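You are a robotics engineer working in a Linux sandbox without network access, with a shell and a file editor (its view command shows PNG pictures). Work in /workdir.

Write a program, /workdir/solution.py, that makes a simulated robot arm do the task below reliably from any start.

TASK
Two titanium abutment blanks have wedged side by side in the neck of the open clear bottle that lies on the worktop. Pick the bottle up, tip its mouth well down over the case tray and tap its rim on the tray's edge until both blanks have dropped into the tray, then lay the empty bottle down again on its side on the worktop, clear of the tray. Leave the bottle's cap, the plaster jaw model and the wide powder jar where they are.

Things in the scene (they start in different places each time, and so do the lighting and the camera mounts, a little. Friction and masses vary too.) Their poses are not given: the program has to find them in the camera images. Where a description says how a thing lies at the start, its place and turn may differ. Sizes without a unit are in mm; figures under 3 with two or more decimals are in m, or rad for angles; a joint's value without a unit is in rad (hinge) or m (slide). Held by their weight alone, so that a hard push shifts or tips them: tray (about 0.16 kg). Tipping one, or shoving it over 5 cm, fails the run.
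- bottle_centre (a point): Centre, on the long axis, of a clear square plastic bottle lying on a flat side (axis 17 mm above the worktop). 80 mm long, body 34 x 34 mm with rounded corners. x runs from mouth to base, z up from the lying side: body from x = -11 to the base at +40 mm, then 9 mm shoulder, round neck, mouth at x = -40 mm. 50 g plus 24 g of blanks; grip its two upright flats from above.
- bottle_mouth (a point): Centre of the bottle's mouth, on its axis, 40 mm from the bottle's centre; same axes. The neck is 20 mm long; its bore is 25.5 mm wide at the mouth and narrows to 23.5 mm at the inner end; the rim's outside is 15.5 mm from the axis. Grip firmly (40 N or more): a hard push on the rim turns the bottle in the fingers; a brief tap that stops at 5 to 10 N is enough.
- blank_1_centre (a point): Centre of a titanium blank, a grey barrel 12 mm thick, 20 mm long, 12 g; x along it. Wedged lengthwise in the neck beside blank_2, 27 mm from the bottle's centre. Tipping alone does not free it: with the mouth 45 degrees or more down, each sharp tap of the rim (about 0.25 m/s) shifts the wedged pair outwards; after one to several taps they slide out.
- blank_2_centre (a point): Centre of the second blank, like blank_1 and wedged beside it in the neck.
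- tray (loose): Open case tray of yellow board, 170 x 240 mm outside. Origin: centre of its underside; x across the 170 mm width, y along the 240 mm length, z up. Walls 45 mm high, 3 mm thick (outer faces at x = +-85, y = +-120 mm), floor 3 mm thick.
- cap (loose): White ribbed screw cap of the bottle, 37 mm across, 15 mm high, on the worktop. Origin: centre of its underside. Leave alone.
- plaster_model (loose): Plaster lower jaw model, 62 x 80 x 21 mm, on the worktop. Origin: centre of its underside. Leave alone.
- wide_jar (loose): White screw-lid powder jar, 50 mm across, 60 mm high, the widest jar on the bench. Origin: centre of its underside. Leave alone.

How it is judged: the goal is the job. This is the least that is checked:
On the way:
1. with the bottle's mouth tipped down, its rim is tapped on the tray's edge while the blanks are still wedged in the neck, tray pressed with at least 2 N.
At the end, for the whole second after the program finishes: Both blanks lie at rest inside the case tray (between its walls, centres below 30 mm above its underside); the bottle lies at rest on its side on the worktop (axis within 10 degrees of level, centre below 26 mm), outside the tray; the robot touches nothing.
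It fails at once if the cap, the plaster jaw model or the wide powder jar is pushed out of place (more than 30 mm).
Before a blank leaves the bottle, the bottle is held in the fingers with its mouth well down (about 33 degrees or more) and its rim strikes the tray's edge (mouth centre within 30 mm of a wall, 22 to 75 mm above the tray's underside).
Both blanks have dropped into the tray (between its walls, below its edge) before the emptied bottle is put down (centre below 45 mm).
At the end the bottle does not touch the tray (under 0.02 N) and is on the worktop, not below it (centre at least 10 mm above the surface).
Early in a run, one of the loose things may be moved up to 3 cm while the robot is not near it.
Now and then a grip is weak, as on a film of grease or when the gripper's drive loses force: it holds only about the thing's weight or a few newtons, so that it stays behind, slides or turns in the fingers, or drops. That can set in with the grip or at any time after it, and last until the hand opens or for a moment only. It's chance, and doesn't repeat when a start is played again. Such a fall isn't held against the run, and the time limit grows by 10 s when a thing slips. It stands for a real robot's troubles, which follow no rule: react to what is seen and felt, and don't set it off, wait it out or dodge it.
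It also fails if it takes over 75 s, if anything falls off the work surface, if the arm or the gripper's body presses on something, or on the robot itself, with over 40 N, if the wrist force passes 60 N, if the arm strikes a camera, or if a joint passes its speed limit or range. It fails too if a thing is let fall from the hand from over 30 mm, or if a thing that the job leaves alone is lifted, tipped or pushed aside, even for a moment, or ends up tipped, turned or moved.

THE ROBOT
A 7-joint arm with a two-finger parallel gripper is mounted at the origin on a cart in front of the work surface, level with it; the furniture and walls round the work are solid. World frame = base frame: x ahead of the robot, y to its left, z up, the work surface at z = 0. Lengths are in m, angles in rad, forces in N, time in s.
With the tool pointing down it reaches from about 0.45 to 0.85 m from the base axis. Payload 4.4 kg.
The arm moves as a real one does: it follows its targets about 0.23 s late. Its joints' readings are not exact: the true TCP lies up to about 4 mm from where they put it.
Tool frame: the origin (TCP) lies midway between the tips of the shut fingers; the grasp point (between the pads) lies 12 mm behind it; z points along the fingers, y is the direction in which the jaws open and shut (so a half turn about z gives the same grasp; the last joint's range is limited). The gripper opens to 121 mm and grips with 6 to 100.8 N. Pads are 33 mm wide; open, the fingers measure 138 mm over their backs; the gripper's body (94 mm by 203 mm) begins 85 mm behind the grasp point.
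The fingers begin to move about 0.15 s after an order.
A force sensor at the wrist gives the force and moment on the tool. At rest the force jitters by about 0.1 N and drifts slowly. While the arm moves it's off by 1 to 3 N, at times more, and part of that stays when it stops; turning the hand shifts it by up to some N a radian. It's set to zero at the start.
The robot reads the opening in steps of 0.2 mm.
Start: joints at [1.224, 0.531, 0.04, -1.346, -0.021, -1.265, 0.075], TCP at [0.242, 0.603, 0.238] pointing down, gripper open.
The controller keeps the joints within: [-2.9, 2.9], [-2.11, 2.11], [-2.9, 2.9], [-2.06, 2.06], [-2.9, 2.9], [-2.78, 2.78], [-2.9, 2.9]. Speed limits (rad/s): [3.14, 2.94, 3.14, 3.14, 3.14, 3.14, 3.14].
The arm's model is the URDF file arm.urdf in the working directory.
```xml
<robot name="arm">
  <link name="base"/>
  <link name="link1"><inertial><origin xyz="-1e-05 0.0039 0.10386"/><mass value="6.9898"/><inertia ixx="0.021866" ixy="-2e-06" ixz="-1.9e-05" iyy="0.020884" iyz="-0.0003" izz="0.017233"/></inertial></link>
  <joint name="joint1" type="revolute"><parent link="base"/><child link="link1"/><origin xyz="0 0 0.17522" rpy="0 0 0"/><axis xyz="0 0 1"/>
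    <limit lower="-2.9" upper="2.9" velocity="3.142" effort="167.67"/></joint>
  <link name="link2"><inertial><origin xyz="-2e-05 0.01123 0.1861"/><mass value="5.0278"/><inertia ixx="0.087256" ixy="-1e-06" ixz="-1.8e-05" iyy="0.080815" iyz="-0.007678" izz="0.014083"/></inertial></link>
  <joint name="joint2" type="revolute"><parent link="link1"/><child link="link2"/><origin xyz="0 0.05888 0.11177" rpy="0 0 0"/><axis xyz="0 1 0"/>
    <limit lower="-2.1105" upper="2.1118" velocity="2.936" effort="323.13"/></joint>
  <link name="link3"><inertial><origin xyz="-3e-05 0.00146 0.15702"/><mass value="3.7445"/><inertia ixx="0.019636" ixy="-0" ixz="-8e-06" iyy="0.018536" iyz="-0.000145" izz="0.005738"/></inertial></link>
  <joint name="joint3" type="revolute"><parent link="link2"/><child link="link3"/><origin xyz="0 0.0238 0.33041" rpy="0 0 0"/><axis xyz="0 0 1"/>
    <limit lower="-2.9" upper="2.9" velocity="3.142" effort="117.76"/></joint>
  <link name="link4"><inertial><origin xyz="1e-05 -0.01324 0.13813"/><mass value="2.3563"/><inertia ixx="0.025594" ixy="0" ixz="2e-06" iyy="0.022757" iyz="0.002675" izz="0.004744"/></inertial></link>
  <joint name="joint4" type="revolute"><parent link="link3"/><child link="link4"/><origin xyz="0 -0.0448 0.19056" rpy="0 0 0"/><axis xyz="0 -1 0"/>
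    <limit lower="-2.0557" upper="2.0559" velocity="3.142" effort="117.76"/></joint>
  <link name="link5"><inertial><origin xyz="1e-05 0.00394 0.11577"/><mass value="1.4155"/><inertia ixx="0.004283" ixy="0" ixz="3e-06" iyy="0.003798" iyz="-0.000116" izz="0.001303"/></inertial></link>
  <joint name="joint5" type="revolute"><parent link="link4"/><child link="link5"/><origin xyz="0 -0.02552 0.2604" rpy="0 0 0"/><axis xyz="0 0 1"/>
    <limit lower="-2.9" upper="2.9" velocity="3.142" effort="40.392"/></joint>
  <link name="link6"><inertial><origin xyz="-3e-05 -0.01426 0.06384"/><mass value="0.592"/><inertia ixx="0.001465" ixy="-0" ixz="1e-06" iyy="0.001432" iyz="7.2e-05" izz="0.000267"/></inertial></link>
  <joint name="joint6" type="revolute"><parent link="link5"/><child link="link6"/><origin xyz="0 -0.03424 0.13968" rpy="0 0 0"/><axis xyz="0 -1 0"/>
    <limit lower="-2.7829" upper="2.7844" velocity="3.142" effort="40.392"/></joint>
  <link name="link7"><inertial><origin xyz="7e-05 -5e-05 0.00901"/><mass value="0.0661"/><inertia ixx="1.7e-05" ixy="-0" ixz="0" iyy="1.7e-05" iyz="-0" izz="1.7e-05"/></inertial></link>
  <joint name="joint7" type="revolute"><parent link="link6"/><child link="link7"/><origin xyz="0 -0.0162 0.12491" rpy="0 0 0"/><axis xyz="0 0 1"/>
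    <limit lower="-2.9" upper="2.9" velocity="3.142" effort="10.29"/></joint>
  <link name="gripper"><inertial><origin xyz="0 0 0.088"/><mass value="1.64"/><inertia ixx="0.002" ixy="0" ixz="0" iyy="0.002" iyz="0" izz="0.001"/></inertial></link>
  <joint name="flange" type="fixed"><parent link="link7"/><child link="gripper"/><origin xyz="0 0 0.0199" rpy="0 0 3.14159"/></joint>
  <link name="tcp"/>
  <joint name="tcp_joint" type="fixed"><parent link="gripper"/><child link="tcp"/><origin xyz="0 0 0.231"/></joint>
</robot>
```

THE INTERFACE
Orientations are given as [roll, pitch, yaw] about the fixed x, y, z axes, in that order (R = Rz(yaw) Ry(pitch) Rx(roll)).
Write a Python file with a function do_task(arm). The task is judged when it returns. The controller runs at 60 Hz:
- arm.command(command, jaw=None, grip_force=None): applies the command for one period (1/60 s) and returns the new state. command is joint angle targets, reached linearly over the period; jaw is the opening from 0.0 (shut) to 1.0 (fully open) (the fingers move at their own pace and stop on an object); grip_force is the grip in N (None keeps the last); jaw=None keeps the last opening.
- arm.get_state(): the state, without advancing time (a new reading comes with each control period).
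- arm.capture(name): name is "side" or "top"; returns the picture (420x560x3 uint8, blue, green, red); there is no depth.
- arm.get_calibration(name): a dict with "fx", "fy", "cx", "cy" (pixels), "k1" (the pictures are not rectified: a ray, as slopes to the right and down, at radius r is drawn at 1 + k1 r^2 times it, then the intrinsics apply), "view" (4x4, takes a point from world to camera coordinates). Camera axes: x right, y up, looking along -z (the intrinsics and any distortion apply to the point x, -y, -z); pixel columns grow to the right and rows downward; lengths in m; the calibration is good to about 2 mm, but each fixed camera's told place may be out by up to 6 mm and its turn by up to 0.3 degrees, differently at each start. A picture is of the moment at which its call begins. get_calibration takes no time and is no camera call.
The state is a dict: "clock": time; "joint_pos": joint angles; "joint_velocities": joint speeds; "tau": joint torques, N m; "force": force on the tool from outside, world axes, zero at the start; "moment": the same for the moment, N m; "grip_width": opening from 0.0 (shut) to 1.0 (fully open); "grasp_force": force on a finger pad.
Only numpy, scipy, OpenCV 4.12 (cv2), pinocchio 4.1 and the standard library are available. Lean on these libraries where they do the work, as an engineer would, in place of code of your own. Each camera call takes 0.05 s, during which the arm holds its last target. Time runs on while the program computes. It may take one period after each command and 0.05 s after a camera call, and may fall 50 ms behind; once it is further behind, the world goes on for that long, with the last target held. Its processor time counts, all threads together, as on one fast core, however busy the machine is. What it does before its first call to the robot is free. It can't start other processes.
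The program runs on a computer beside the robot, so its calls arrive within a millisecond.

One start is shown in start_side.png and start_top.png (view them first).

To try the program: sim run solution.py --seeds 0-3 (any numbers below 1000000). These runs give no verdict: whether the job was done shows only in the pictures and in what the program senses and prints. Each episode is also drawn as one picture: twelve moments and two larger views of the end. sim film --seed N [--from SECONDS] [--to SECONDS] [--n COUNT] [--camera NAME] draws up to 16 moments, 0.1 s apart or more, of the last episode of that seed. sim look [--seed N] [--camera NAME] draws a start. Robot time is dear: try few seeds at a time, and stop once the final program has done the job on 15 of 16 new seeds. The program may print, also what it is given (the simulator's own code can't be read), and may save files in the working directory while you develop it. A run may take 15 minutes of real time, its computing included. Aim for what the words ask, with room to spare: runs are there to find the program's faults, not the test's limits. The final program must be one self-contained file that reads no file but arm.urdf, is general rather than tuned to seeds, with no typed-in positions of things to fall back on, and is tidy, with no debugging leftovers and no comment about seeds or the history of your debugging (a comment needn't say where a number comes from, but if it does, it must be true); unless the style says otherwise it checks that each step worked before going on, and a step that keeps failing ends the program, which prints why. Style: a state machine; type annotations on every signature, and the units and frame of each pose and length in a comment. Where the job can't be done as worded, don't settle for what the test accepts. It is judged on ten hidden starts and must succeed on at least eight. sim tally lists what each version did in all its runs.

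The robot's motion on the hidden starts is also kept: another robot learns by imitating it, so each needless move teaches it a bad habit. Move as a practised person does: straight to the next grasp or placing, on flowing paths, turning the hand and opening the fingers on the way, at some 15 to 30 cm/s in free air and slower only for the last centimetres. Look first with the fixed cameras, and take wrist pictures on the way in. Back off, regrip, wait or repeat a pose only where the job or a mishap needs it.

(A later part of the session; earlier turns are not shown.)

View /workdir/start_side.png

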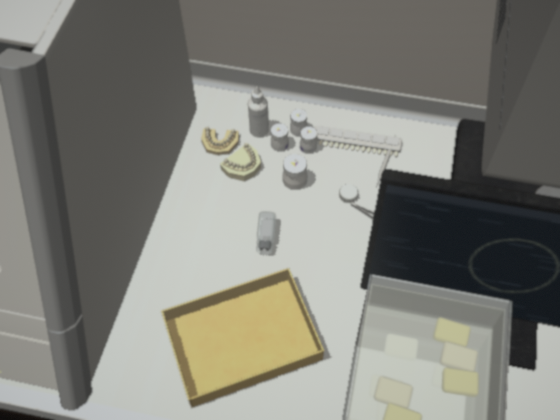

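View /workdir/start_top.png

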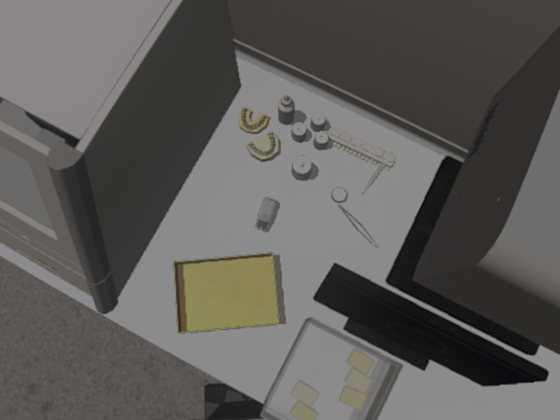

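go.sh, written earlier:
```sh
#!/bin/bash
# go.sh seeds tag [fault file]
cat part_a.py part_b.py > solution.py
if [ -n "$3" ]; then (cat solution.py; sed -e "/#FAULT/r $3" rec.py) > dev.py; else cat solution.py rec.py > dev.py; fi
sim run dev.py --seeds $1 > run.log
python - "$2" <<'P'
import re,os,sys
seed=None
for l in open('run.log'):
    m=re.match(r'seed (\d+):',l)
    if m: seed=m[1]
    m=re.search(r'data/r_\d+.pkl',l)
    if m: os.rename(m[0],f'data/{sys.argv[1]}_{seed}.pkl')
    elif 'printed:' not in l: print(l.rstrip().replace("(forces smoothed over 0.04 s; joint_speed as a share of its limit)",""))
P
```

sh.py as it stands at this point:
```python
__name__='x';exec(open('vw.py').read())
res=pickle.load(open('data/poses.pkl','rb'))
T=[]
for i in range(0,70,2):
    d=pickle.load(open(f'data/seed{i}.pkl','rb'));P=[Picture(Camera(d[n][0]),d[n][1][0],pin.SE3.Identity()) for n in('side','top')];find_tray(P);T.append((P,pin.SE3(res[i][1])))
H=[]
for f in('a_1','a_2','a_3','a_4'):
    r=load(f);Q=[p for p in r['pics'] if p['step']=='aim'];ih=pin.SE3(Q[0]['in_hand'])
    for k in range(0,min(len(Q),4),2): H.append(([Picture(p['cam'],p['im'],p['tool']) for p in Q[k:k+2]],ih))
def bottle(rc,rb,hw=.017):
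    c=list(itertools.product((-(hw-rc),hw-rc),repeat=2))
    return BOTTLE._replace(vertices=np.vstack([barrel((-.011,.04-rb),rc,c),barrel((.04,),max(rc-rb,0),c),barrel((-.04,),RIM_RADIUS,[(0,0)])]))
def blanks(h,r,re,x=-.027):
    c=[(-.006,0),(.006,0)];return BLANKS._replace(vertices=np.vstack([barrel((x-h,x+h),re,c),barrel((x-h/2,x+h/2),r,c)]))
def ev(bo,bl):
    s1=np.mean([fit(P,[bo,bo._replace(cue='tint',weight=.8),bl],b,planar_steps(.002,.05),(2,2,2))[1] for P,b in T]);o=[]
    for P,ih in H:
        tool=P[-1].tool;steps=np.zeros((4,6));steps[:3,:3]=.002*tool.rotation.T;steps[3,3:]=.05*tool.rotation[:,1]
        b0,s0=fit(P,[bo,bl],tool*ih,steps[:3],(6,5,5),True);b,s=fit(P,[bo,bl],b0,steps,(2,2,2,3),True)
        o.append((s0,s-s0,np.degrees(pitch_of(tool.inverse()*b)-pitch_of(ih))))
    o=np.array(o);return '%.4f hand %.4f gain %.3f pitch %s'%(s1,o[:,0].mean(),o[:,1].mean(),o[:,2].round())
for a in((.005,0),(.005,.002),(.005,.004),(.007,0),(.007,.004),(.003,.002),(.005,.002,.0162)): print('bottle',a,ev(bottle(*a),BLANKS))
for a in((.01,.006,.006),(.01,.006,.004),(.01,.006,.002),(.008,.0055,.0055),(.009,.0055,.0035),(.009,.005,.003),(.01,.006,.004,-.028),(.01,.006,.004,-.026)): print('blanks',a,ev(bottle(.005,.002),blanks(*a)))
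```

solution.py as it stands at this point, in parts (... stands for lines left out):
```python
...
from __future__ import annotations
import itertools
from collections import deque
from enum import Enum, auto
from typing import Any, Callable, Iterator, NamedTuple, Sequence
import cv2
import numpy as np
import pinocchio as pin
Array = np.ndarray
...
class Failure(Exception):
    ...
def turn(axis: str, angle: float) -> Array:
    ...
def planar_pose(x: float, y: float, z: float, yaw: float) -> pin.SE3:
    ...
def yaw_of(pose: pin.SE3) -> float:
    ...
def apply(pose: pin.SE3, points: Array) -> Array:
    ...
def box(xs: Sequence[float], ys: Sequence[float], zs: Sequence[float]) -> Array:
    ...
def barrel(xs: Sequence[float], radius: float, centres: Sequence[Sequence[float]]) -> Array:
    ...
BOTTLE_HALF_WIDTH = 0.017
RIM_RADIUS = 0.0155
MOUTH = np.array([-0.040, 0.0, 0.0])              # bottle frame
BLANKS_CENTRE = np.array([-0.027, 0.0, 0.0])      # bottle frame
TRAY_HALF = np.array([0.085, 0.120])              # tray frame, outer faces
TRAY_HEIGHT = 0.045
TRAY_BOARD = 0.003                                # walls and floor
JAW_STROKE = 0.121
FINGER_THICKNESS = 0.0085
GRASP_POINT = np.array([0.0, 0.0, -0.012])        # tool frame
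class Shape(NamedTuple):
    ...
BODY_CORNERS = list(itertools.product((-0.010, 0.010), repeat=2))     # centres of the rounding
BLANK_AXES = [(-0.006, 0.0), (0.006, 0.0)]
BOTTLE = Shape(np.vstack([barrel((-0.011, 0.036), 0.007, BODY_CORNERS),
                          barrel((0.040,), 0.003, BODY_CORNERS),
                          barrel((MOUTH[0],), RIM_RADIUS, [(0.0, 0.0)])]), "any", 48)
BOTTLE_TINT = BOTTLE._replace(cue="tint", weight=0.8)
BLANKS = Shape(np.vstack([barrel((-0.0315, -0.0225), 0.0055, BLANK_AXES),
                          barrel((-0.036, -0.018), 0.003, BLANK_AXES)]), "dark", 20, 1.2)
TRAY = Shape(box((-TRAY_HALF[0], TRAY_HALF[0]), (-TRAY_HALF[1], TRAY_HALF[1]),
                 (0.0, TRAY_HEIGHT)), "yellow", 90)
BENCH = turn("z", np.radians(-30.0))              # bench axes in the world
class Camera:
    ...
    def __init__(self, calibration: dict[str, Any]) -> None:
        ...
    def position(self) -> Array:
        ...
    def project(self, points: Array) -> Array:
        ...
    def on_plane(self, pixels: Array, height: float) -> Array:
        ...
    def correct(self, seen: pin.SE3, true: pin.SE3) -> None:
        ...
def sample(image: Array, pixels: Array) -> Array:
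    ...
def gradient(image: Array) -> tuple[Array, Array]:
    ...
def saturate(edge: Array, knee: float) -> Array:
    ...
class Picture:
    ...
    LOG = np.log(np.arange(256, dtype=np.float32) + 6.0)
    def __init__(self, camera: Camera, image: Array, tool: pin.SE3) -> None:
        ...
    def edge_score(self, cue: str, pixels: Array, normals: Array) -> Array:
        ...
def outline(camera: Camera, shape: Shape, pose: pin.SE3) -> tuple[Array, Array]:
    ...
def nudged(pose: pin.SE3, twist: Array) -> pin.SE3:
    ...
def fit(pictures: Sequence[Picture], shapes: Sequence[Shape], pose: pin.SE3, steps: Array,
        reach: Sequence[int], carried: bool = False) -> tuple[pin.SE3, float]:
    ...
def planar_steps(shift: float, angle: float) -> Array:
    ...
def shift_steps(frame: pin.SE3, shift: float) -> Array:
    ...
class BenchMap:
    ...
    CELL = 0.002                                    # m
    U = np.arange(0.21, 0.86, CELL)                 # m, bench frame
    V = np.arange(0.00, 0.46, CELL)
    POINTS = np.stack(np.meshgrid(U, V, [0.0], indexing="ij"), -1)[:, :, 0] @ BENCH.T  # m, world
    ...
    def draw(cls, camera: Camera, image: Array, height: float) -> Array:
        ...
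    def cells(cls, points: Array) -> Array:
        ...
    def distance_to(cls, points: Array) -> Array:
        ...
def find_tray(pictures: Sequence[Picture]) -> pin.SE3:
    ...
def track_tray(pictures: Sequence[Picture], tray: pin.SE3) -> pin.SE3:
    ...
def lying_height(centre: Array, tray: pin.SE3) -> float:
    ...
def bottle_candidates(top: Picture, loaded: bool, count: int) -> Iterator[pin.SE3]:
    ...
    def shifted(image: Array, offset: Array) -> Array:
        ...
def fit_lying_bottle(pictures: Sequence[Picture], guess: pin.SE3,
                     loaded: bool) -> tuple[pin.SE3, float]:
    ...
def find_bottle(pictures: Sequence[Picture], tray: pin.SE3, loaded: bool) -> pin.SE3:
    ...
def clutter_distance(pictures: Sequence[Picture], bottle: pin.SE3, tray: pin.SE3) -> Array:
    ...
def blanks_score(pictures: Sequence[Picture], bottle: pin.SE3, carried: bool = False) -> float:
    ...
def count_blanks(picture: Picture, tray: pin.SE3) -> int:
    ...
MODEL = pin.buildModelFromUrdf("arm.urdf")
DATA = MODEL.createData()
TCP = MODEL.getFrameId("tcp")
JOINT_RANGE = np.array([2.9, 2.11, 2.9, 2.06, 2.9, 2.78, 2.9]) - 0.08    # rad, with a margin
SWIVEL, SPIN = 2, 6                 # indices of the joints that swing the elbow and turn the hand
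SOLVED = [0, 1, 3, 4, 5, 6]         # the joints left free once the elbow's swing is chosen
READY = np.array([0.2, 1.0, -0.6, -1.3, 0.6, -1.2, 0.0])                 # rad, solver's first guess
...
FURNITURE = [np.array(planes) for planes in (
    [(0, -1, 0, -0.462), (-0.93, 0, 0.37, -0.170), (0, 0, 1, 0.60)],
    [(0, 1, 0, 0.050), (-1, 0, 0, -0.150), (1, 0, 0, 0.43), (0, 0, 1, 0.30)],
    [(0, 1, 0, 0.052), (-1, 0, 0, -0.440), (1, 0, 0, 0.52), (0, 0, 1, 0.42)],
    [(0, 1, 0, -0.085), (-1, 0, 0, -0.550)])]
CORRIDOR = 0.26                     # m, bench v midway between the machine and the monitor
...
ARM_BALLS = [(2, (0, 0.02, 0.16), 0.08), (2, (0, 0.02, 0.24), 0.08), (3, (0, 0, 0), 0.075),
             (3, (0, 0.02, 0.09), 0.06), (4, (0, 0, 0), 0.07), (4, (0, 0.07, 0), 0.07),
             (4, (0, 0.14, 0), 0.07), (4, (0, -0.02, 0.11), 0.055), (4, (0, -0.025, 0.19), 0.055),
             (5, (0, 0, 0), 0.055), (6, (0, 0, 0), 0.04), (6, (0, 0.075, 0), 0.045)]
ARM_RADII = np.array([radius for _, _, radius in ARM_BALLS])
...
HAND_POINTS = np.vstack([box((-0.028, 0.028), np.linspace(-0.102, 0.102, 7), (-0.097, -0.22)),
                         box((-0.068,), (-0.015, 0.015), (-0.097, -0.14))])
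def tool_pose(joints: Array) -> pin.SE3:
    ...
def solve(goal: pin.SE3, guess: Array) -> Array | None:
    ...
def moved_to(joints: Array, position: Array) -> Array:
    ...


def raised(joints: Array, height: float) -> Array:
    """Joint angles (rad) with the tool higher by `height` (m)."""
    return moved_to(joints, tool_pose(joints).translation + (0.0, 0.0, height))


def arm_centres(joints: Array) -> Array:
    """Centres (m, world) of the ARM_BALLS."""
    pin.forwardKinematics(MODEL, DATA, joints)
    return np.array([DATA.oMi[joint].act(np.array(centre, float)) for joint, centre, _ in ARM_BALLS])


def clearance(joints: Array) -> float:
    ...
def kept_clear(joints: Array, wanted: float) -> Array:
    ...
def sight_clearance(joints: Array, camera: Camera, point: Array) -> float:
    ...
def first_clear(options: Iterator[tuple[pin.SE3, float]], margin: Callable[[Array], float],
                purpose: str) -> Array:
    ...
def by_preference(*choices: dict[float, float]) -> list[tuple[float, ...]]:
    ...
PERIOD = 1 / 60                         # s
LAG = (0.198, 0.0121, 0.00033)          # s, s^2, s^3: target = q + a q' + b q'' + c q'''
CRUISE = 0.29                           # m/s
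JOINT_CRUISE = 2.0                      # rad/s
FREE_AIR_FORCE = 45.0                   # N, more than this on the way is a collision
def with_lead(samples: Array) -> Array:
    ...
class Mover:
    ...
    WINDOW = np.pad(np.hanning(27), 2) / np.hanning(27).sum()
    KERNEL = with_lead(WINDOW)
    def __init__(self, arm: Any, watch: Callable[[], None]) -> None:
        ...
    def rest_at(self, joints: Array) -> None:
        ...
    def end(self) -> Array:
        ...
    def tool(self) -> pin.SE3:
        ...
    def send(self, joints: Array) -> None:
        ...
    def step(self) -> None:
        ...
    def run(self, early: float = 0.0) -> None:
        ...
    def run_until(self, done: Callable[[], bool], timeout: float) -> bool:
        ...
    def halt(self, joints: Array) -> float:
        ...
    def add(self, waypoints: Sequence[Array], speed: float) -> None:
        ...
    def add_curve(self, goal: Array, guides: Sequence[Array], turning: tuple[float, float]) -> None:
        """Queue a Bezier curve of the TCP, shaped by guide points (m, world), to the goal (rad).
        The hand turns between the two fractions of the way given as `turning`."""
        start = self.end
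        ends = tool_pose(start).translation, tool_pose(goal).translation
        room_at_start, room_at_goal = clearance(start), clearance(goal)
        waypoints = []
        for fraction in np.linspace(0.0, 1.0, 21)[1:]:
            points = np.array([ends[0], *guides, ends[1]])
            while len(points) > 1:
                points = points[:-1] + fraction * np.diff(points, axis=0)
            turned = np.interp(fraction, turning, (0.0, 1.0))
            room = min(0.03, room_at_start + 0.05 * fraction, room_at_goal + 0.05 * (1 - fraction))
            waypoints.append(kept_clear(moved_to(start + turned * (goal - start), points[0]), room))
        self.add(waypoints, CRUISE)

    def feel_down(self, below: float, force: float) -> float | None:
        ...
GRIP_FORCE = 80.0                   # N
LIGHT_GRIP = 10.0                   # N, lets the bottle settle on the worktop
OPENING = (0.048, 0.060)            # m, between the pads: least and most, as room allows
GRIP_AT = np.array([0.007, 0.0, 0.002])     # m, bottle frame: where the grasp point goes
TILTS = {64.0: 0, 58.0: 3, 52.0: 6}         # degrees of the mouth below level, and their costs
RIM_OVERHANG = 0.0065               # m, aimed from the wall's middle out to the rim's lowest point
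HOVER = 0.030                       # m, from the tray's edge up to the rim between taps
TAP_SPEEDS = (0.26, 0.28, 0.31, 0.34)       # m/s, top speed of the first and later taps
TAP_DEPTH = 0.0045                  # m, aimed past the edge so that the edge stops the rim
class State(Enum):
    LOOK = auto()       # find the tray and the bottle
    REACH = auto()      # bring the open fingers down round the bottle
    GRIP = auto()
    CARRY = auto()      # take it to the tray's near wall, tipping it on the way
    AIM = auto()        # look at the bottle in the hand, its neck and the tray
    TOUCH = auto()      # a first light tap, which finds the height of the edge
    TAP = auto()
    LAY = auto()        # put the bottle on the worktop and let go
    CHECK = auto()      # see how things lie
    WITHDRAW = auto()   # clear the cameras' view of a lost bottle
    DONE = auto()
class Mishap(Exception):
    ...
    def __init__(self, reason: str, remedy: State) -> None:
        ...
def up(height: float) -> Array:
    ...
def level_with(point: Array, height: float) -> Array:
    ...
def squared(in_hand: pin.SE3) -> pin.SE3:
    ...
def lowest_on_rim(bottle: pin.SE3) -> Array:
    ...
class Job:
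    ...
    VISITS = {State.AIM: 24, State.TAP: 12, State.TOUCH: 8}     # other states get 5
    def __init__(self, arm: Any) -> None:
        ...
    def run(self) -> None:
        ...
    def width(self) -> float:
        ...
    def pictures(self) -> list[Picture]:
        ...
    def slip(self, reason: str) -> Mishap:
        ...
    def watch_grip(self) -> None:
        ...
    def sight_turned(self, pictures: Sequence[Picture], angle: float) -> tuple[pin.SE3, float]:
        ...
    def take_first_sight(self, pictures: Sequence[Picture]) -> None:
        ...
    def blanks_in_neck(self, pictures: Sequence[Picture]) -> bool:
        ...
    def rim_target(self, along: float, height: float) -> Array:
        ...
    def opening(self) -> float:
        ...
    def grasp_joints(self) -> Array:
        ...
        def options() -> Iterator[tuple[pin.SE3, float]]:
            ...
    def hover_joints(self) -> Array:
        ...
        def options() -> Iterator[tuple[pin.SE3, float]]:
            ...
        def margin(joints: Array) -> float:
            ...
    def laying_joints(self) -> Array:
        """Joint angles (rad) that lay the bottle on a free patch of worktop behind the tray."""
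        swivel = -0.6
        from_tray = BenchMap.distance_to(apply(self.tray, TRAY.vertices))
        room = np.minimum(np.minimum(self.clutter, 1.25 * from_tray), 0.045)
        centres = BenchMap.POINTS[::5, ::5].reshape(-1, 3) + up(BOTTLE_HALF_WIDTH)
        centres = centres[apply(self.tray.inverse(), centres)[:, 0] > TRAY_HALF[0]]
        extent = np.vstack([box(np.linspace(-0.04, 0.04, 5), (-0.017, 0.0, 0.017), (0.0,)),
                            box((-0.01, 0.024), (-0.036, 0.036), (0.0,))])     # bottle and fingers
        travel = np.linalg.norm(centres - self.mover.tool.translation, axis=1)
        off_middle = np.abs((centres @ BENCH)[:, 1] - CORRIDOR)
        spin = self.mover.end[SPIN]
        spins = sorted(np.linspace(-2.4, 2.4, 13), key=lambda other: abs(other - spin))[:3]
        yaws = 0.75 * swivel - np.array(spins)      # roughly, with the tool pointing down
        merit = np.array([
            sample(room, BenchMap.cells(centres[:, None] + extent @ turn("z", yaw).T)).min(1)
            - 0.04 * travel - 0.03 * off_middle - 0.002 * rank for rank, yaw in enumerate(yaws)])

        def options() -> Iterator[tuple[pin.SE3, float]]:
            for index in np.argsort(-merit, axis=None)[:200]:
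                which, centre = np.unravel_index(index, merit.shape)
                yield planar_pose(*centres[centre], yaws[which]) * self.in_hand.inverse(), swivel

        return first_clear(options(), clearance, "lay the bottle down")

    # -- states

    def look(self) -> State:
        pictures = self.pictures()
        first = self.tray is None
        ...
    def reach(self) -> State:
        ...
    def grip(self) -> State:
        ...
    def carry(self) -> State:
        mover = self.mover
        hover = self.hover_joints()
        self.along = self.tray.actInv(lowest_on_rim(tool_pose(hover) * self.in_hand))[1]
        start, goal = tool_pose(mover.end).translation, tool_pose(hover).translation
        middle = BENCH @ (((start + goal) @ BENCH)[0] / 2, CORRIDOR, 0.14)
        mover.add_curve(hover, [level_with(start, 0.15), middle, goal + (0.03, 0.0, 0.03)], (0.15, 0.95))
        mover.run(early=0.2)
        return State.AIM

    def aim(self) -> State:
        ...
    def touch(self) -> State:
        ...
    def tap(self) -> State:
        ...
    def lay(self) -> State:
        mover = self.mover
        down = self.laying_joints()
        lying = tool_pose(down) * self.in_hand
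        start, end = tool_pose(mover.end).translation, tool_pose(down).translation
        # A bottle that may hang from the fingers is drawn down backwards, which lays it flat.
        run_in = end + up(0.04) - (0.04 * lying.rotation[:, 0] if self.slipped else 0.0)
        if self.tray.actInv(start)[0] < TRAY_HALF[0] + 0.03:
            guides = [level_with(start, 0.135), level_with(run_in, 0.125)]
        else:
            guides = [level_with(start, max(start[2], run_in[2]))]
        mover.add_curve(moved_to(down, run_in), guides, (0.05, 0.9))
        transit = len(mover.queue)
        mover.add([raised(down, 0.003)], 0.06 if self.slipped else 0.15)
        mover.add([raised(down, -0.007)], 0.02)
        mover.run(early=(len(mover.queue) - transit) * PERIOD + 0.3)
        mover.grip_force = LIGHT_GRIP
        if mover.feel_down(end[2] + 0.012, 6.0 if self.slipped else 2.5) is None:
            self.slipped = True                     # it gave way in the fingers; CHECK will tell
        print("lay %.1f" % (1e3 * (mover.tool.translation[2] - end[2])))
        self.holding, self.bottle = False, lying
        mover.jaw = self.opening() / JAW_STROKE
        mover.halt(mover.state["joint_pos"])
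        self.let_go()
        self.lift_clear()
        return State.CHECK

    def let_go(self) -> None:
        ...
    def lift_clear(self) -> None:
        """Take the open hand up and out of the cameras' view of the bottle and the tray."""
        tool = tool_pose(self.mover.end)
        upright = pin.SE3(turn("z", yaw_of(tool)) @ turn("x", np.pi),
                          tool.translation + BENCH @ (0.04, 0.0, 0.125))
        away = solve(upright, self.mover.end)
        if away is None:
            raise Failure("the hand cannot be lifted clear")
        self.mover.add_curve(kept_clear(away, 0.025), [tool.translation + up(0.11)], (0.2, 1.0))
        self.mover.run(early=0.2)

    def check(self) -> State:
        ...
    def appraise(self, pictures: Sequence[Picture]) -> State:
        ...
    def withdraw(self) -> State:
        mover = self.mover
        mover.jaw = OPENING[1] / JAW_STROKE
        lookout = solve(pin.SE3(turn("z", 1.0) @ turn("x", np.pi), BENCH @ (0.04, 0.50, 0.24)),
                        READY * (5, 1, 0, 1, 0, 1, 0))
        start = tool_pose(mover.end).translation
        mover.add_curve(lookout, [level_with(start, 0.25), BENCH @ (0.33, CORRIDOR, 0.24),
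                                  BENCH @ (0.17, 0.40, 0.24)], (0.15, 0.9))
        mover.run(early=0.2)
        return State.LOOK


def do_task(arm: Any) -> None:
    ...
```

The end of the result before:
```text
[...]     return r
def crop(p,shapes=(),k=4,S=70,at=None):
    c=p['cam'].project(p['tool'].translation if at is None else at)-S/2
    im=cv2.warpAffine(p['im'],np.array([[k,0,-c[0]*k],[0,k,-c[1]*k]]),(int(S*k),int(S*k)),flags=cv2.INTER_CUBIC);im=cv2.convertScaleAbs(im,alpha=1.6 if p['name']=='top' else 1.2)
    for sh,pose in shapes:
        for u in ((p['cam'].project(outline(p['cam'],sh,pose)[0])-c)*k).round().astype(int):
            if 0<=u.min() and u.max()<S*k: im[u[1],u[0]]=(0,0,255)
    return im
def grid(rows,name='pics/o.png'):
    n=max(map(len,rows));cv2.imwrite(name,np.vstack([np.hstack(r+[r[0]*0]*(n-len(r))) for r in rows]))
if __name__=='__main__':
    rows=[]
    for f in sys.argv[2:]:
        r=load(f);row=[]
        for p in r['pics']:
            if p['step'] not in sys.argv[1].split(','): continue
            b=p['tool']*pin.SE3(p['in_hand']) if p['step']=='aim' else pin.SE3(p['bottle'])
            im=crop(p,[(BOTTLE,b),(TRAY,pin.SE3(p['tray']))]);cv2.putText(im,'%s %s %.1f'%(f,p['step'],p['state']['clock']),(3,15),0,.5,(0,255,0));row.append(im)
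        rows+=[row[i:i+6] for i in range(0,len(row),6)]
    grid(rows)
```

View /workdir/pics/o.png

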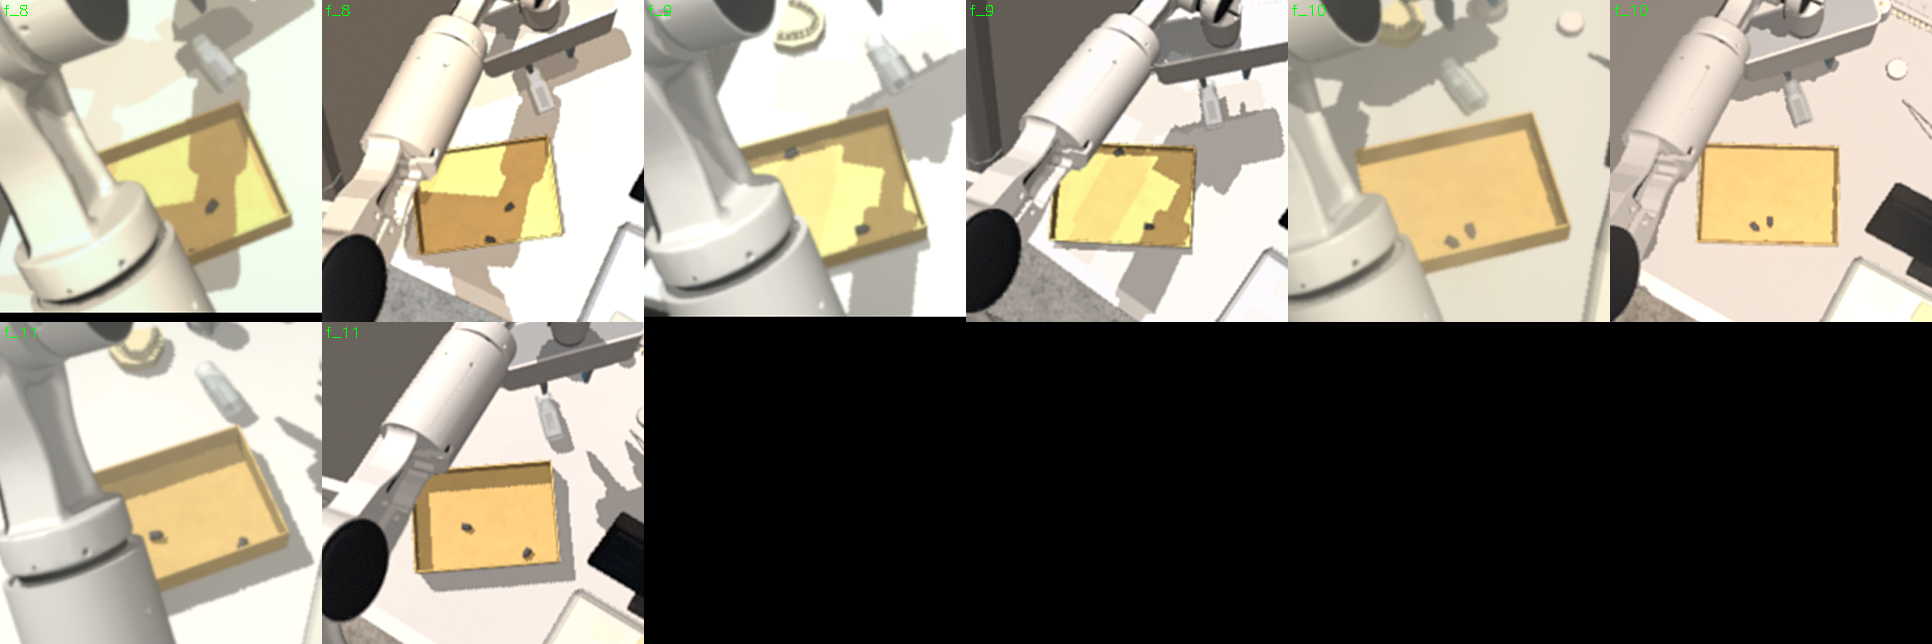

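```bash
cd /workdir && cat > f_drop.txt <<'E'
    import zlib
    sel=zlib.crc32(arm.get_calibration('top')['view'].tobytes())
    F=dict(t0=None)
    def fault(j,g):
        t=arm.get_state()['clock']
        if F['t0'] is None and r.ev and r.ev[-1][1]==WHEN[0] and t>=r.ev[-1][0]+WHEN[1]: F['t0']=t;print('FAULT',WHEN,round(t,2))
        if F['t0'] is not None and t<F['t0']+0.3: return 0.36,g
        return j,g
    r.fault=fault
E
mk(){ (echo "    WHEN=('$1',$2)"; cat f_drop.txt) > fault.txt; }
mk carry 0.1; ./go.sh 12 g fault.txt; mk carry 0.9; ./go.sh 13 g fault.txt; mk touch 0.0; ./go.sh 14 g fault.txt
```

```text
seed 12: ran (20.32 s, 0.41 s of it while the program computed)
  peaks : {'wrist_N': 16.2, 'joint_speed': 0.64}
    FAULT ('carry', 0.1) 4.9
    5.5 s, CARRY: the bottle has left the fingers
    first 0.52 turned 0.49 shift 8.8
    touch -6.1 7.976365365349464
    neck 0.62 of 0.63
    off 0.3
    neck -0.02 of 0.63
    elsewhere 0.37
    lay 0.5
    check 0.38 [ 7.2 -5.4  0. ] blanks -0.19
    bottle empty and laid down after 1 sharp tap(s); 2 of the 2 blanks in view in the tray
    look@0.0 reach@0.1 grip@4.5 carry@4.8 withdraw@5.5 look@8.0 reach@8.1 grip@11.7 carry@12.1 aim@14.1 touch@14.2 aim@15.3 tap@15.4 aim@16.1 lay@16.2 check@18.9
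    stalls [(0.1, 0.28), (8.1, 0.26)]
seed 12 drawn, picture: /workdir/pics/film_98_12.png
1 run
seed 13: stopped at 6.97 s: the arm or the gripper's body pressed on something with over 40 N (arm wrist1 on mill_c1) (6.97 s, 0.23 s of it while the program computed)
  peaks : {'wrist_N': 15.72, 'joint_speed': 0.64}
    FAULT ('carry', 0.9) 5.4
    6.0 s, CARRY: the bottle has left the fingers
seed 13 drawn, picture: /workdir/pics/film_99_13.png
1 run
seed 14: stopped at 8.44 s: the arm or the gripper's body pressed on something with over 40 N (arm wrist1 on mill_c1) (8.44 s, 0.23 s of it while the program computed)
  peaks : {'wrist_N': 16.39, 'joint_speed': 0.63}
    first 0.53 turned 0.50 shift 9.3
    FAULT ('touch', 0.0) 6.8
    7.4 s, TOUCH: the bottle has left the fingers
seed 14 drawn, picture: /workdir/pics/film_100_14.png
1 run
```

```bash
cd /workdir && cat tp.py; cat > tw.py <<'E'
import sys,pickle
exec(open('solution.py').read())
for f in sys.argv[1:]:
    pass
E
sim film --seed 14 --from 6.8 --to 8.4 --n 8 --camera top
```

```text
# offline planning check over the recorded starts
import pickle,time,sys
exec(open('solution.py').read())
np.set_printoptions(precision=2,suppress=True,linewidth=220)
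Q0=np.array([1.224,0.531,0.04,-1.346,-0.021,-1.265,0.075])
class A:
    def __init__(s,i): s.d=pickle.load(open(f'data/seed{i}.pkl','rb'));s.q=Q0.copy();s.t=0;s.log=[]
    def get_state(s): return dict(clock=s.t,joint_pos=s.q.copy(),joint_velocities=0*s.q,force=np.zeros(3),grip_width=.28,grasp_force=80)
    def get_calibration(s,n): return s.d[n][0]
    def capture(s,n): return s.d[n][1][0]
    def command(s,q,**k):
        s.q=s.job.mover.WINDOW@s.job.mover.recent;s.t+=1/60;s.log.append(s.q);return s.get_state()
def lim(q):
    P=np.vstack([arm_centres(q),apply(tool_pose(q),HAND_POINTS)])@BENCH;r=np.r_[ARM_RADII,np.zeros(len(HAND_POINTS))]
    D=np.array([np.linalg.norm(np.maximum(P@p[:,:3].T-p[:,3],0),axis=1)-r for p in FURNITURE]);o,b=np.unravel_index(D.argmin(),D.shape);return '%s/%d %d'%(('mach','bin','mon','scan')[o],b,D.min()*1e3)
def summ(a):
    L=np.array(a.log);a.log=[];k=np.argmin([clearance(q) for q in L[::3]])*3;return '%.1fs %s@%.1f q%.2f'%(len(L)/60,lim(L[k]),k/len(L),(np.abs(L)-JOINT_RANGE-.08).max())
o=[]
for i in eval(sys.argv[1]):
    a=A(i);j=Job(a);a.job=j
    try:
        j.look();t=time.process_time();g=j.grasp_joints();tg=time.process_time()-t
        m=j.mover;pics=j.pictures;j.reach();m.run();s1=summ(a);j.grip();a.log=[]
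        t=time.process_time();h=j.hover_joints();th=time.process_time()-t;j.carry();m.run();L=np.array(a.log);s2=summ(a)
        low=min(apply(tool_pose(q)*j.in_hand,BOTTLE.vertices)[:,2].min() for q in L if j.tray.actInv(tool_pose(q).translation)[0]<.13)
        b=tool_pose(h)*j.in_hand
        t=time.process_time();l=j.laying_joints();tl=time.process_time()-t
        try:j.let_go=lambda:0;j.lay();s3=summ(a)
        except Failure:pass
        m.run();j.withdraw();s4=summ(a)
        lb=tool_pose(l)*j.in_hand
        print(i,'grasp',np.degrees(pin.rpy.matrixToRpy(j.in_hand.rotation@turn('x',np.pi))[:2]).round(),g[2],s1,'| t%d y%.3f sk%d r%d sw%.2f q7 %.2f'%(round(np.degrees(np.arcsin(b.rotation[2,0]))),j.along,round(np.degrees(yaw_of(b)-yaw_of(j.tray))%360-180),round(np.degrees(pin.rpy.matrixToRpy(b.rotation)[0])),h[2],h[6]),s2,'low%d'%(low*1e3),'| lay',s3,'| wd',s4,'room%d'%(1e3*j.clutter[BenchMap.distance_to(apply(lb,BOTTLE.vertices))==0].min()),(np.array([tg,th,tl])*1e3).round())
        im=cv2.convertScaleAbs(BenchMap.draw(j.cameras['top'],a.d['top'][1][0],.01),alpha=1.3);im[j.clutter==0,0]=255;im[BenchMap.distance_to(apply(lb,BOTTLE.vertices))==0,1]=255
        o.append(cv2.resize(im[::-1,::-1],None,fx=.6,fy=.6))
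    except Failure as f: print(i,'FAIL',f)
o+=[o[0]*0]*(70-len(o))
cv2.imwrite('pics/o.png',np.vstack([np.hstack(o[r*14:r*14+14]) for r in range(5)]))
picture: /workdir/pics/part_2_14.png
```

View /workdir/pics/part_2_14.png

```bash
cd /workdir && python - <<'E'
import pickle
exec(open('solution.py').read())
np.set_printoptions(precision=2,suppress=True,linewidth=220)
r=pickle.load(open('data/g_12.pkl','rb'))
for e in r['ev']:
    q=r['log'][min(e[2],len(r['log'])-1)][1]['joint_pos'];print(e[:2],q,tool_pose(q).translation@BENCH,round(clearance(q),3))
E
```

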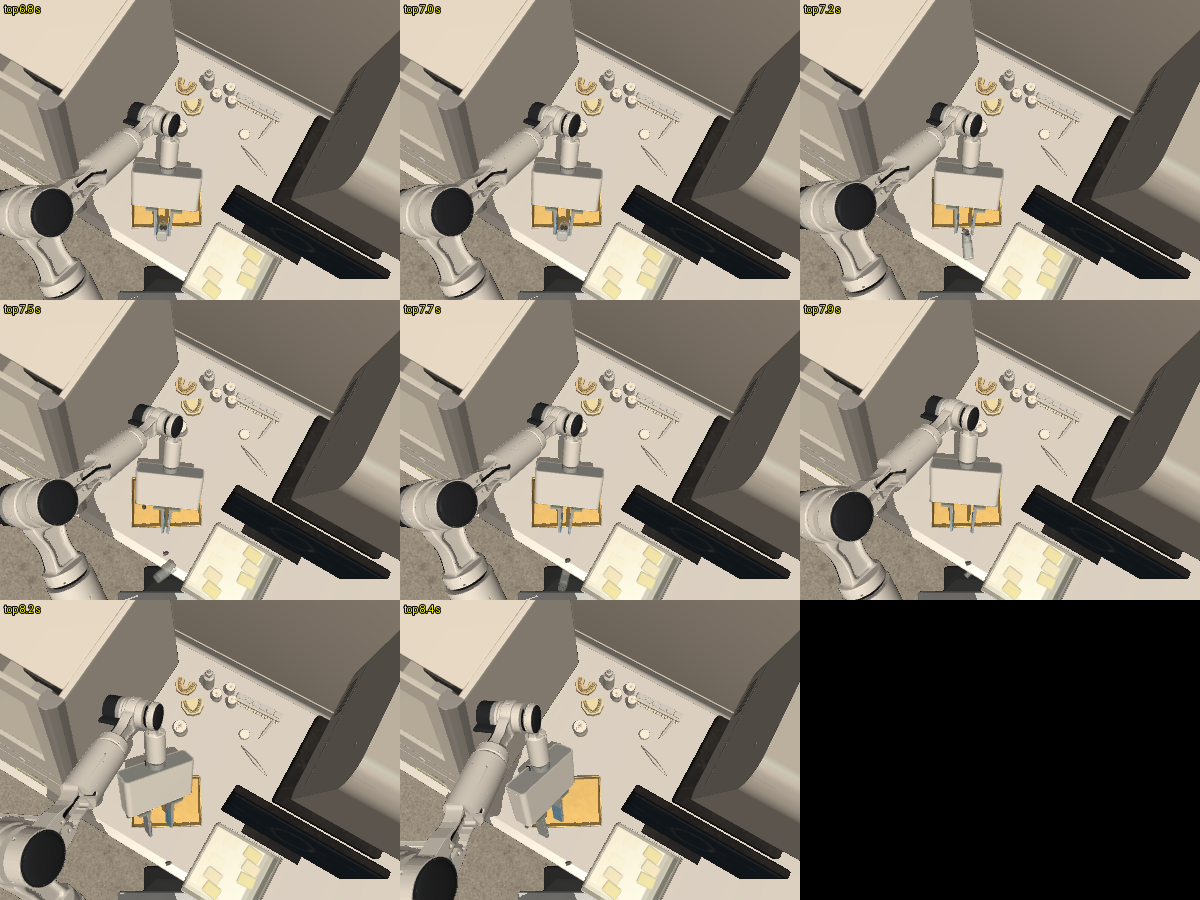

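```text
(0.0, 'look') [ 1.22  0.53  0.04 -1.35 -0.02 -1.27  0.08] [-0.09  0.64  0.24] 0.193
(0.1, 'reach') [ 1.22  0.53  0.04 -1.35 -0.02 -1.27  0.08] [-0.09  0.64  0.24] 0.193
(4.5, 'grip') [-0.07  1.06 -0.5  -1.15  0.5  -1.3  -0.01] [0.63 0.14 0.01] 0.036
(4.8, 'carry') [-0.07  1.06 -0.5  -1.15  0.5  -1.29 -0.01] [0.63 0.14 0.01] 0.036
(5.5, 'withdraw') [ 0.    0.95 -0.54 -1.16  0.48 -1.47  0.36] [0.58 0.17 0.1 ] 0.046
(8.0, 'look') [ 1.04  0.26 -0.   -1.75  0.   -1.12  0.03] [0.04 0.5  0.24] 0.159
(8.1, 'reach') [ 1.04  0.27 -0.   -1.75 -0.   -1.12  0.04] [0.04 0.5  0.24] 0.161
(11.7, 'grip') [-0.06  1.05 -0.5  -1.16  0.5  -1.29 -0.01] [0.63 0.14 0.01] 0.036
(12.1, 'carry') [-0.06  1.05 -0.5  -1.16  0.5  -1.29 -0.01] [0.63 0.14 0.01] 0.036
(14.1, 'aim') [ 0.36  1.08 -0.85 -1.55  0.78 -1.84  2.8 ] [0.26 0.24 0.12] 0.075
(14.2, 'touch') [ 0.36  1.08 -0.85 -1.55  0.79 -1.84  2.81] [0.26 0.24 0.12] 0.075
(15.3, 'aim') [ 0.34  1.12 -0.85 -1.54  0.8  -1.83  2.8 ] [0.27 0.24 0.1 ] 0.065
(15.4, 'tap') [ 0.34  1.11 -0.85 -1.54  0.79 -1.84  2.8 ] [0.27 0.24 0.11] 0.07
(16.1, 'aim') [ 0.34  1.1  -0.85 -1.54  0.79 -1.84  2.81] [0.27 0.24 0.11] 0.07
(16.2, 'lay') [ 0.34  1.1  -0.85 -1.54  0.79 -1.84  2.81] [0.27 0.24 0.11] 0.07
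(18.9, 'check') [ 0.28  0.76 -0.6  -1.42  0.48 -1.09  2.43] [0.58 0.26 0.13] 0.076
```

```bash
cd /workdir && python - <<'P'
s=open('part_b.py').read()
s=s.replace('''def arm_centres(''','''def upright_at(joints: Array, position: Array) -> Array:
    """Joint angles (rad) with the TCP at a position (m, world) and the tool tipped straight down."""
    result = solve(pin.SE3(turn("z", yaw_of(tool_pose(joints))) @ turn("x", np.pi), position), joints)
    if result is None:
        raise Failure("the hand cannot be brought upright")
    return kept_clear(np.clip(result, -JOINT_RANGE, JOINT_RANGE), 0.025)


def arm_centres(''',1)
a=s.index("        tool = tool_pose(self.mover.end)\n        upright =");b=s.index("        self.mover.run(early=0.2)\n\n    def check")
s=s[:a]+'''        start = tool_pose(self.mover.end).translation
        away = upright_at(self.mover.end, start + BENCH @ (0.04, 0.0, 0.125))
        self.mover.add_curve(away, [start + up(0.11)], (0.2, 1.0))
'''+s[b:]
a=s.index("        start = tool_pose(mover.end).translation\n        mover.add_curve(lookout");b=s.index("        mover.run(early=0.2)\n        return State.LOOK")
s=s[:a]+'''        start = tool_pose(mover.end).translation
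        mover.add_curve(upright_at(mover.end, BENCH @ (0.44, CORRIDOR, 0.22)),
                        [level_with(start, 0.21)], (0.15, 1.0))
        mover.add_curve(lookout, [BENCH @ (0.30, CORRIDOR, 0.24), BENCH @ (0.17, 0.36, 0.24)], (0.0, 0.9))
'''+s[b:]
s=s.replace('''        self.add(waypoints, CRUISE)''','''        if min(map(clearance, waypoints)) < -0.01:
            raise Failure("there is no way past the furniture")
        self.add(waypoints, CRUISE)''')
open('part_b.py','w').write(s)
P
cat part_a.py part_b.py > solution.py
cat > tw.py <<'E'
import sys
src=open('tp.py').read();exec(src[:src.index('o=[]\nfor i')])
for i in eval(sys.argv[1]):
    a=A(i);j=Job(a);a.job=j;m=j.mover
    j.look();j.reach();m.run();a.log=[];j.grip();j.carry();m.run();L=np.array(a.log);out=[]
    for fr in (0,.2,.4,.6,.8,1):
        q=L[int(fr*(len(L)-1))]
        for what in ('withdraw','lay'):
            a.log=[];a.q=q.copy();m.rest_at(q);m.state=a.get_state();j.holding=False;j.slipped=True;j.let_go=lambda:0
            try:
                getattr(j,what)();m.run();Q=np.array(a.log)
                out.append('%s%3d%s'%(what[0],1e3*min(clearance(x) for x in Q[::3]),'!' if (np.abs(Q)-JOINT_RANGE-.08).max()>0 or np.abs(np.diff(Q,axis=0)).max()*60>2.6 else ''))
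            except Failure as f: out.append(what[0]+' FAIL '+str(f))
    print(i,' '.join(out))
E
python tw.py 'range(0,70,2)' | grep -v '^lay'
```

```text
0 w 20 l 20 w 27 l 27 w 29 l 29 w 28 l 29 w 26 l 29 w 27 l 29
2 w 32 l 21 w 35 l 21 w 29 l 29 w 33 l 35 w 45 l 69 w 41 l 54
4 w 36 l 21 w 44 l 21 w 57 l 52 w 34 l 37 w 31 l 43 w 36 l 51
6 w 21 l 21 w 28 l 25 w 29 l 29 w 29 l 29 w 38 l 47 w 41 l 58
8 w 42 l 19 w 50 l 20 w 61 l 60 w 46 l 48 w 45 l 54 w 45 l 60
10 w 43 l 22 w 50 l 22 w 36 l 32 w 29 l 29 w 35 l 39 w 43 l 52
12 w 36 l 17 w 41 l 17 w 48 l 48 w 49 l 65 w 34 l 38 w 33 l 39
14 w 40 l 20 w 48 l 20 w 51 l 51 w 31 l 31 w 40 l 42 w 43 l 44
16 w 42 l 20 w 36 l 20 w 29 l 20 w 29 l 29 w 27 l 31 w 36 l 39
18 w 22 l 22 w 28 l 28 w 29 l 29 w 29 l 31 w 41 l 54 w 32 l 32
20 w 38 l 26 w 32 l 32 w 29 l 29 w 29 l 29 w 43 l 39 w 45 l 39
22 w 23 l 23 w 28 l 28 w 29 l 29 w 29 l 29 w 26 l 28 w 27 l 29
24 w 34 l 35 w 36 l 30 w 29 l 29 w 29 l 29 w 28 l 29 w 30 l 32
26 w 41 l 20 w 68 l 29 w 53 l 45 w 39 l 41 w 36 l 44 w 38 l 51
28 w 22 l 22 w 26 l 26 w 29 l 29 w 29 l 29 w 35 l 40 w 38 l 47
30 w 29 l 21 w 53 l 21 w 56 l 52 w 48 l 59 w 44 l 64 w 44 l 69
32 w 28 l 24 w 36 l 30 w 34 l 30 w 37 l -2 w 36 l  9 w 30 l  9
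34 w 22 l 22 w 28 l 27 w 29 l 29 w 29 l 29 w 33 l 42 w 35 l 35
36 w 45 l 21 w 51 l 21 w 38 l 38 w 29 l 29 w 29 l 31 w 34 l 40
38 w 22 l 21 w 34 l 22 w 47 l 28 w 50 l 60 w 44 l 57 w 43 l 59
40 w 25 l 25 w 29 l 25 w 29 l 29 w 29 l 29 w 27 l 29 w 27 l 31
42 w 41 l 13 w 50 l 13 w 41 l 35 w 28 l 22 w 26 l 21 w 27 l 21
44 w 24 l 17 w 27 l 17 w 29 l 23 w 29 l 29 w 30 l 15 w 37 l 15
46 w 31 l 27 w 31 l 27 w 29 l 27 w 29 l 29 w 29 l 30 w 36 l 39
48 w 28 l 28 w 29 l 29 w 29 l 29 w 29 l 29 w 33 l 42 w 38 l 58
50 w 22 l 22 w 28 l 28 w 29 l 29 w 29 l 29 w 27 l 29 w 29 l 39
52 w 46 l 31 w 55 l 21 w 47 l 38 w 37 l 40 w 33 l 42 w 34 l 45
54 w 28 l 20 w 38 l 20 w 46 l 20 w 49 l 46 w 40 l 47 w 39 l 48
56 w 48 l 23 w 55 l 23 w 34 l 32 w 29 l 29 w 38 l 45 w 43 l 61
58 w 34 l 21 w 44 l 21 w 59 l 60 w 43 l 47 w 40 l 53 w 43 l 63
60 w 34 l FAIL no clear arm posture to lay the bottle down w 30 l FAIL no clear arm posture to lay the bottle down w 29 l 24 w 29 l 24 w 29 l 30 w 39 l 30
62 w 24 l 22 w 29 l 29 w 30 l 30 w 30 l 30 w 26 l 29 w 27 l 29
64 w 44 l 20 w 39 l 20 w 29 l 20 w 29 l 29 w 38 l 45 w 30 l 30
66 w 43 l 43 w 44 l 44 w 29 l 29 w 29 l 29 w 27 l 29 w 28 l 29
68 w 20 l 19 w 25 l 19 w 29 l 25 w 29 l 29 w 32 l 40 w 38 l 38
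```

```bash
cd /workdir && cat > tx.py <<'E'
import sys
src=open('tp.py').read();exec(src[:src.index('o=[]\nfor i')])
for i,fr in ((60,0),(32,.6),(32,1)):
    a=A(i);j=Job(a);a.job=j;m=j.mover
    j.look();j.reach();m.run();a.log=[];j.grip();j.carry();m.run();L=np.array(a.log)
    q=L[int(fr*(len(L)-1))];a.log=[];a.q=q.copy();m.rest_at(q);m.state=a.get_state();j.holding=False;j.slipped=True;j.let_go=lambda:0
    print(i,q,j.bottle.translation@BENCH,j.tray.translation@BENCH,pin.rpy.matrixToRpy(j.in_hand.rotation))
    fc=first_clear
    def first_clear(o,mg,p):
        o=list(o);print(np.array([np.r_[(x.translation@BENCH)[:2],yaw_of(x)] for x,_ in o[::20]]).T);return fc(iter(o),mg,p)
    try:
        d=j.laying_joints();print(d,tool_pose(d).translation@BENCH,lim(d));first_clear=fc;j.lay();m.run();print(summ(a))
    except Failure as f: print(f)
    first_clear=fc
E
python tx.py
```

```text
60 [ 0.2   1.03 -0.5  -1.26  0.26 -1.09 -1.05] [0.63 0.2  0.02] [0.36 0.27 0.  ] [3.14 0.24 0.  ]
[[0.56 0.58 0.52 0.57 0.57 0.56 0.51 0.57 0.58 0.53]
 [0.3  0.35 0.35 0.35 0.36 0.37 0.37 0.3  0.33 0.31]
 [0.75 0.75 0.75 0.35 0.35 0.35 0.35 0.75 1.15 0.75]]
no clear arm posture to lay the bottle down
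32 [ 0.24  0.95 -0.62 -1.23  0.49 -1.71  1.3 ] [0.6  0.36 0.02] [0.43 0.23 0.  ] [ 3.14 -0.14  0.  ]
[[ 0.59  0.63  0.6   0.61  0.58  0.61  0.61  0.57  0.62  0.62]
 [ 0.25  0.25  0.21  0.19  0.33  0.32  0.18  0.31  0.2   0.3 ]
 [-1.65 -1.65 -1.65 -1.65 -1.65 -1.65 -1.65 -2.05 -2.05 -2.05]]
[ 0.34  0.96 -0.6  -1.45  0.45 -0.88  1.31] [0.59 0.25 0.01] mach/11 28
lay -7.0
3.5s mach/11 -2@0.3 q-0.61
32 [ 0.27  1.18 -0.7  -1.3   0.45 -1.94  2.79] [0.6  0.36 0.02] [0.43 0.23 0.  ] [ 3.14 -0.14  0.  ]
[[ 0.59  0.62  0.6   0.6   0.57  0.57  0.58  0.6   0.61  0.61]
 [ 0.25  0.24  0.29  0.3   0.33  0.28  0.34  0.3   0.3   0.22]
 [-2.85 -2.85 -2.85 -2.85 -2.85 -2.85 -2.85 -2.45 -2.45 -2.05]]
[ 0.25  1.02 -0.6  -1.29  0.5  -1.12  2.46] [0.59 0.25 0.01] mach/11 35
lay -7.0
4.0s mach/11 9@0.3 q-0.11
```

```bash
cd /workdir && python - <<'P'
s=open('part_b.py').read()
s=s.replace('''        extent = np.vstack([box(np.linspace(-0.04, 0.04, 5), (-0.017, 0.0, 0.017), (0.0,)),
''','''        extent = np.vstack([box(np.linspace(-0.04 - self.drag, 0.04, 6), (-0.017, 0.0, 0.017), (0.0,)),
''')
s=s.replace('''            for index in np.argsort(-merit, axis=None)[:200]:
''','''            ranking = np.argsort(-merit, axis=None)
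            for index in np.concatenate([ranking[:60], ranking[60:1000:7]]):
''')
s=s.replace('''        return first_clear(options(), clearance, "lay the bottle down")
''','''        return first_clear(options(), lambda down: min(clearance(down), clearance(self.run_in(down))),
                           "lay the bottle down")

    @property
    def drag(self) -> float:
        """Distance (m) to draw the bottle backwards as it comes down. If it has slipped and hangs
        from the fingers, that lays it flat."""
        return 0.04 if self.slipped else 0.0

    def run_in(self, down: Array) -> Array:
        """Joint angles (rad) from which the bottle is lowered to those (rad) that lay it down."""
        tool = tool_pose(down)
        return moved_to(down, tool.translation + up(0.04) - self.drag * (tool * self.in_hand).rotation[:, 0])
''')
a=s.index("        lying = tool_pose(down) * self.in_hand\n");b=s.index("        transit = len")
s=s[:a]+'''        run_in = self.run_in(down)
        start, above, end = (tool_pose(joints).translation for joints in (mover.end, run_in, down))
        if self.tray.actInv(start)[0] < TRAY_HALF[0] + 0.03:
            guides = [level_with(start, 0.135), level_with(above, 0.125)]
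        else:
            guides = [level_with(start, max(start[2], above[2]))]
        mover.add_curve(run_in, guides, (0.05, 0.9))
'''+s[b:]
s=s.replace("self.holding, self.bottle = False, lying","self.holding, self.bottle = False, tool_pose(down) * self.in_hand")
s=s.replace('''        if mover.feel_down(end[2] + 0.012, 6.0 if self.slipped else 2.5) is None:
            self.slipped = True                     # it gave way in the fingers; CHECK will tell
''','''        mover.feel_down(end[2] + 0.012, 6.0 if self.slipped else 2.5)
''')
open('part_b.py','w').write(s)
P
cat part_a.py part_b.py > solution.py; python tw.py '[32,42,44,60,1,3,5,7,9,11,13,15,17,19,21,23,25,27,29,31,33,35,37,39,41,43,45,47,49,51,53,55,57,59,61,63,65,67,69]' | grep -v '^lay'
```

```text
32 w 28 l 24 w 36 l 24 w 34 l 35 w 37 l 26 w 36 l 28 w 30 l 28
42 w 41 l 18 w 50 l 18 w 41 l 26 w 28 l 29 w 26 l 29 w 27 l 31
44 w 24 l 19 w 27 l 19 w 29 l 29 w 29 l 29 w 30 l 22 w 37 l 22
60 w 34 l 25 w 30 l 31 w 29 l 24 w 29 l 24 w 29 l 30 w 39 l 30
1 w 20 l 20 w 28 l 28 w 29 l 29 w 30 l 31 w 38 l 33 w 38 l 30
3 w 22 l 22 w 48 l 22 w 46 l 45 w 46 l 48 w 46 l 48 w 34 l 34
5 w 30 l 20 w 50 l 21 w 54 l 70 w 47 l 64 w 33 l 42 w 32 l 46
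7 w 22 l 22 w 28 l 28 w 29 l 29 w 29 l 29 w 26 l 29 w 26 l 34
9 w 29 l 29 w 32 l 32 w 29 l 29 w 29 l 29 w 26 l 28 w 27 l 29
11 w 32 l 18 w 36 l 18 w 29 l 20 w 45 l 26 w 44 l 24 w 34 l 24
13 w 54 l 20 w 57 l 20 w 52 l 31 w 47 l 50 w 42 l 63 w 41 l 55
15 w 23 l 18 w 41 l 19 w 52 l 52 w 47 l 70 w 42 l 65 w 43 l 53
17 w 50 l 25 w 46 l 25 w 29 l 29 w 29 l 29 w 31 l 36 w 40 l 50
19 w 25 l 25 w 29 l 29 w 29 l 29 w 29 l 29 w 29 l 36 w 34 l 51
21 w 26 l 20 w 45 l 20 w 42 l 45 w 47 l 22 w 43 l 39 w 43 l 39
23 w 25 l 21 w 28 l 21 w 29 l 29 w 28 l 29 w 45 l 59 w 43 l 59
25 w 33 l 23 w 35 l 23 w 29 l 21 w 44 l 46 w 46 l 65 w 38 l 38
27 w 31 l 23 w 33 l 23 w 29 l 29 w 29 l 30 w 38 l 48 w 41 l 55
29 w 49 l 21 w 58 l 21 w 50 l 51 w 33 l 35 w 40 l 62 w 41! l 68
31 w 22 l 22 w 28 l 28 w 29 l 29 w 29 l 29 w 26 l 29 w 26 l 32
33 w 49 l 17 w 59 l 17 w 46 l 32 w 29 l 29 w 31 l 39 w 40 l 52
35 w 22 l 22 w 27 l 27 w 29 l 29 w 29 l 29 w 45 l 57 w 32 l 32
37 w 35 l 20 w 46 l 20 w 54 l 45 w 48 l 70 w 44 l 61 w 45 l 62
39 w 35 l 17 w 37 l 17 w 29 l 30 w 28 l 29 w 31 l 39 w 34 l 46
41 w 40 l 24 w 52 l 19 w 29 l 23 w 29 l 29 w 27 l 29 w 29 l 34
43 w 28 l 16 w 52 l 23 w 60 l 38 w 43 l 43 w 30 l 31 w 32 l 35
45 w 28 l 28 w 31 l 31 w 29 l 29 w 29 l 29 w 26 l 32 w 27 l 30
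47 w 39 l 35 w 35 l 25 w 29 l 29 w 29 l 29 w 38 l 43 w 45 l 62
49 w 42 l 21 w 52 l 21 w 30 l 30 w 28 l 29 w 29 l 35 w 39! l 55
51 w 43 l 20 w 51 l 23 w 46 l 45 w 29 l 29 w 37 l 40 w 45 l 54
53 w 24 l 24 w 28 l 28 w 29 l 29 w 29 l 29 w 26 l 24 w 27 l 24
55 w 24 l 24 w 29 l 29 w 29 l 29 w 29 l 29 w 31 l 41 w 33 l 38
57 w 38 l 19 w 55 l 19 w 46 l 26 w 43 l 46 w 44 l 39 w 45 l 39
59 w 63 l 48 w 70 l 29 w 43 l 17 w 29 l 29 w 27 l 29 w 34 l 40
61 w 35 l 18 w 42 l 17 w 45 l 28 w 34 l 27 w 44 l 30 w 43 l 30
63 w 43 l 18 w 51 l 20 w 61 l 26 w 35 l 38 w 35 l 49 w 40 l 52
65 w 34 l 27 w 53 l 18 w 41 l 32 w 34 l 37 w 38 l 51 w 42 l 53
67 w 48 l 31 w 56 l 31 w 49 l 51 w 35 l 37 w 43 l 30 w 41 l 30
69 w 25 l 19 w 32 l 26 w 29 l 29 w 28 l 29 w 34 l 44 w 37 l 47
```

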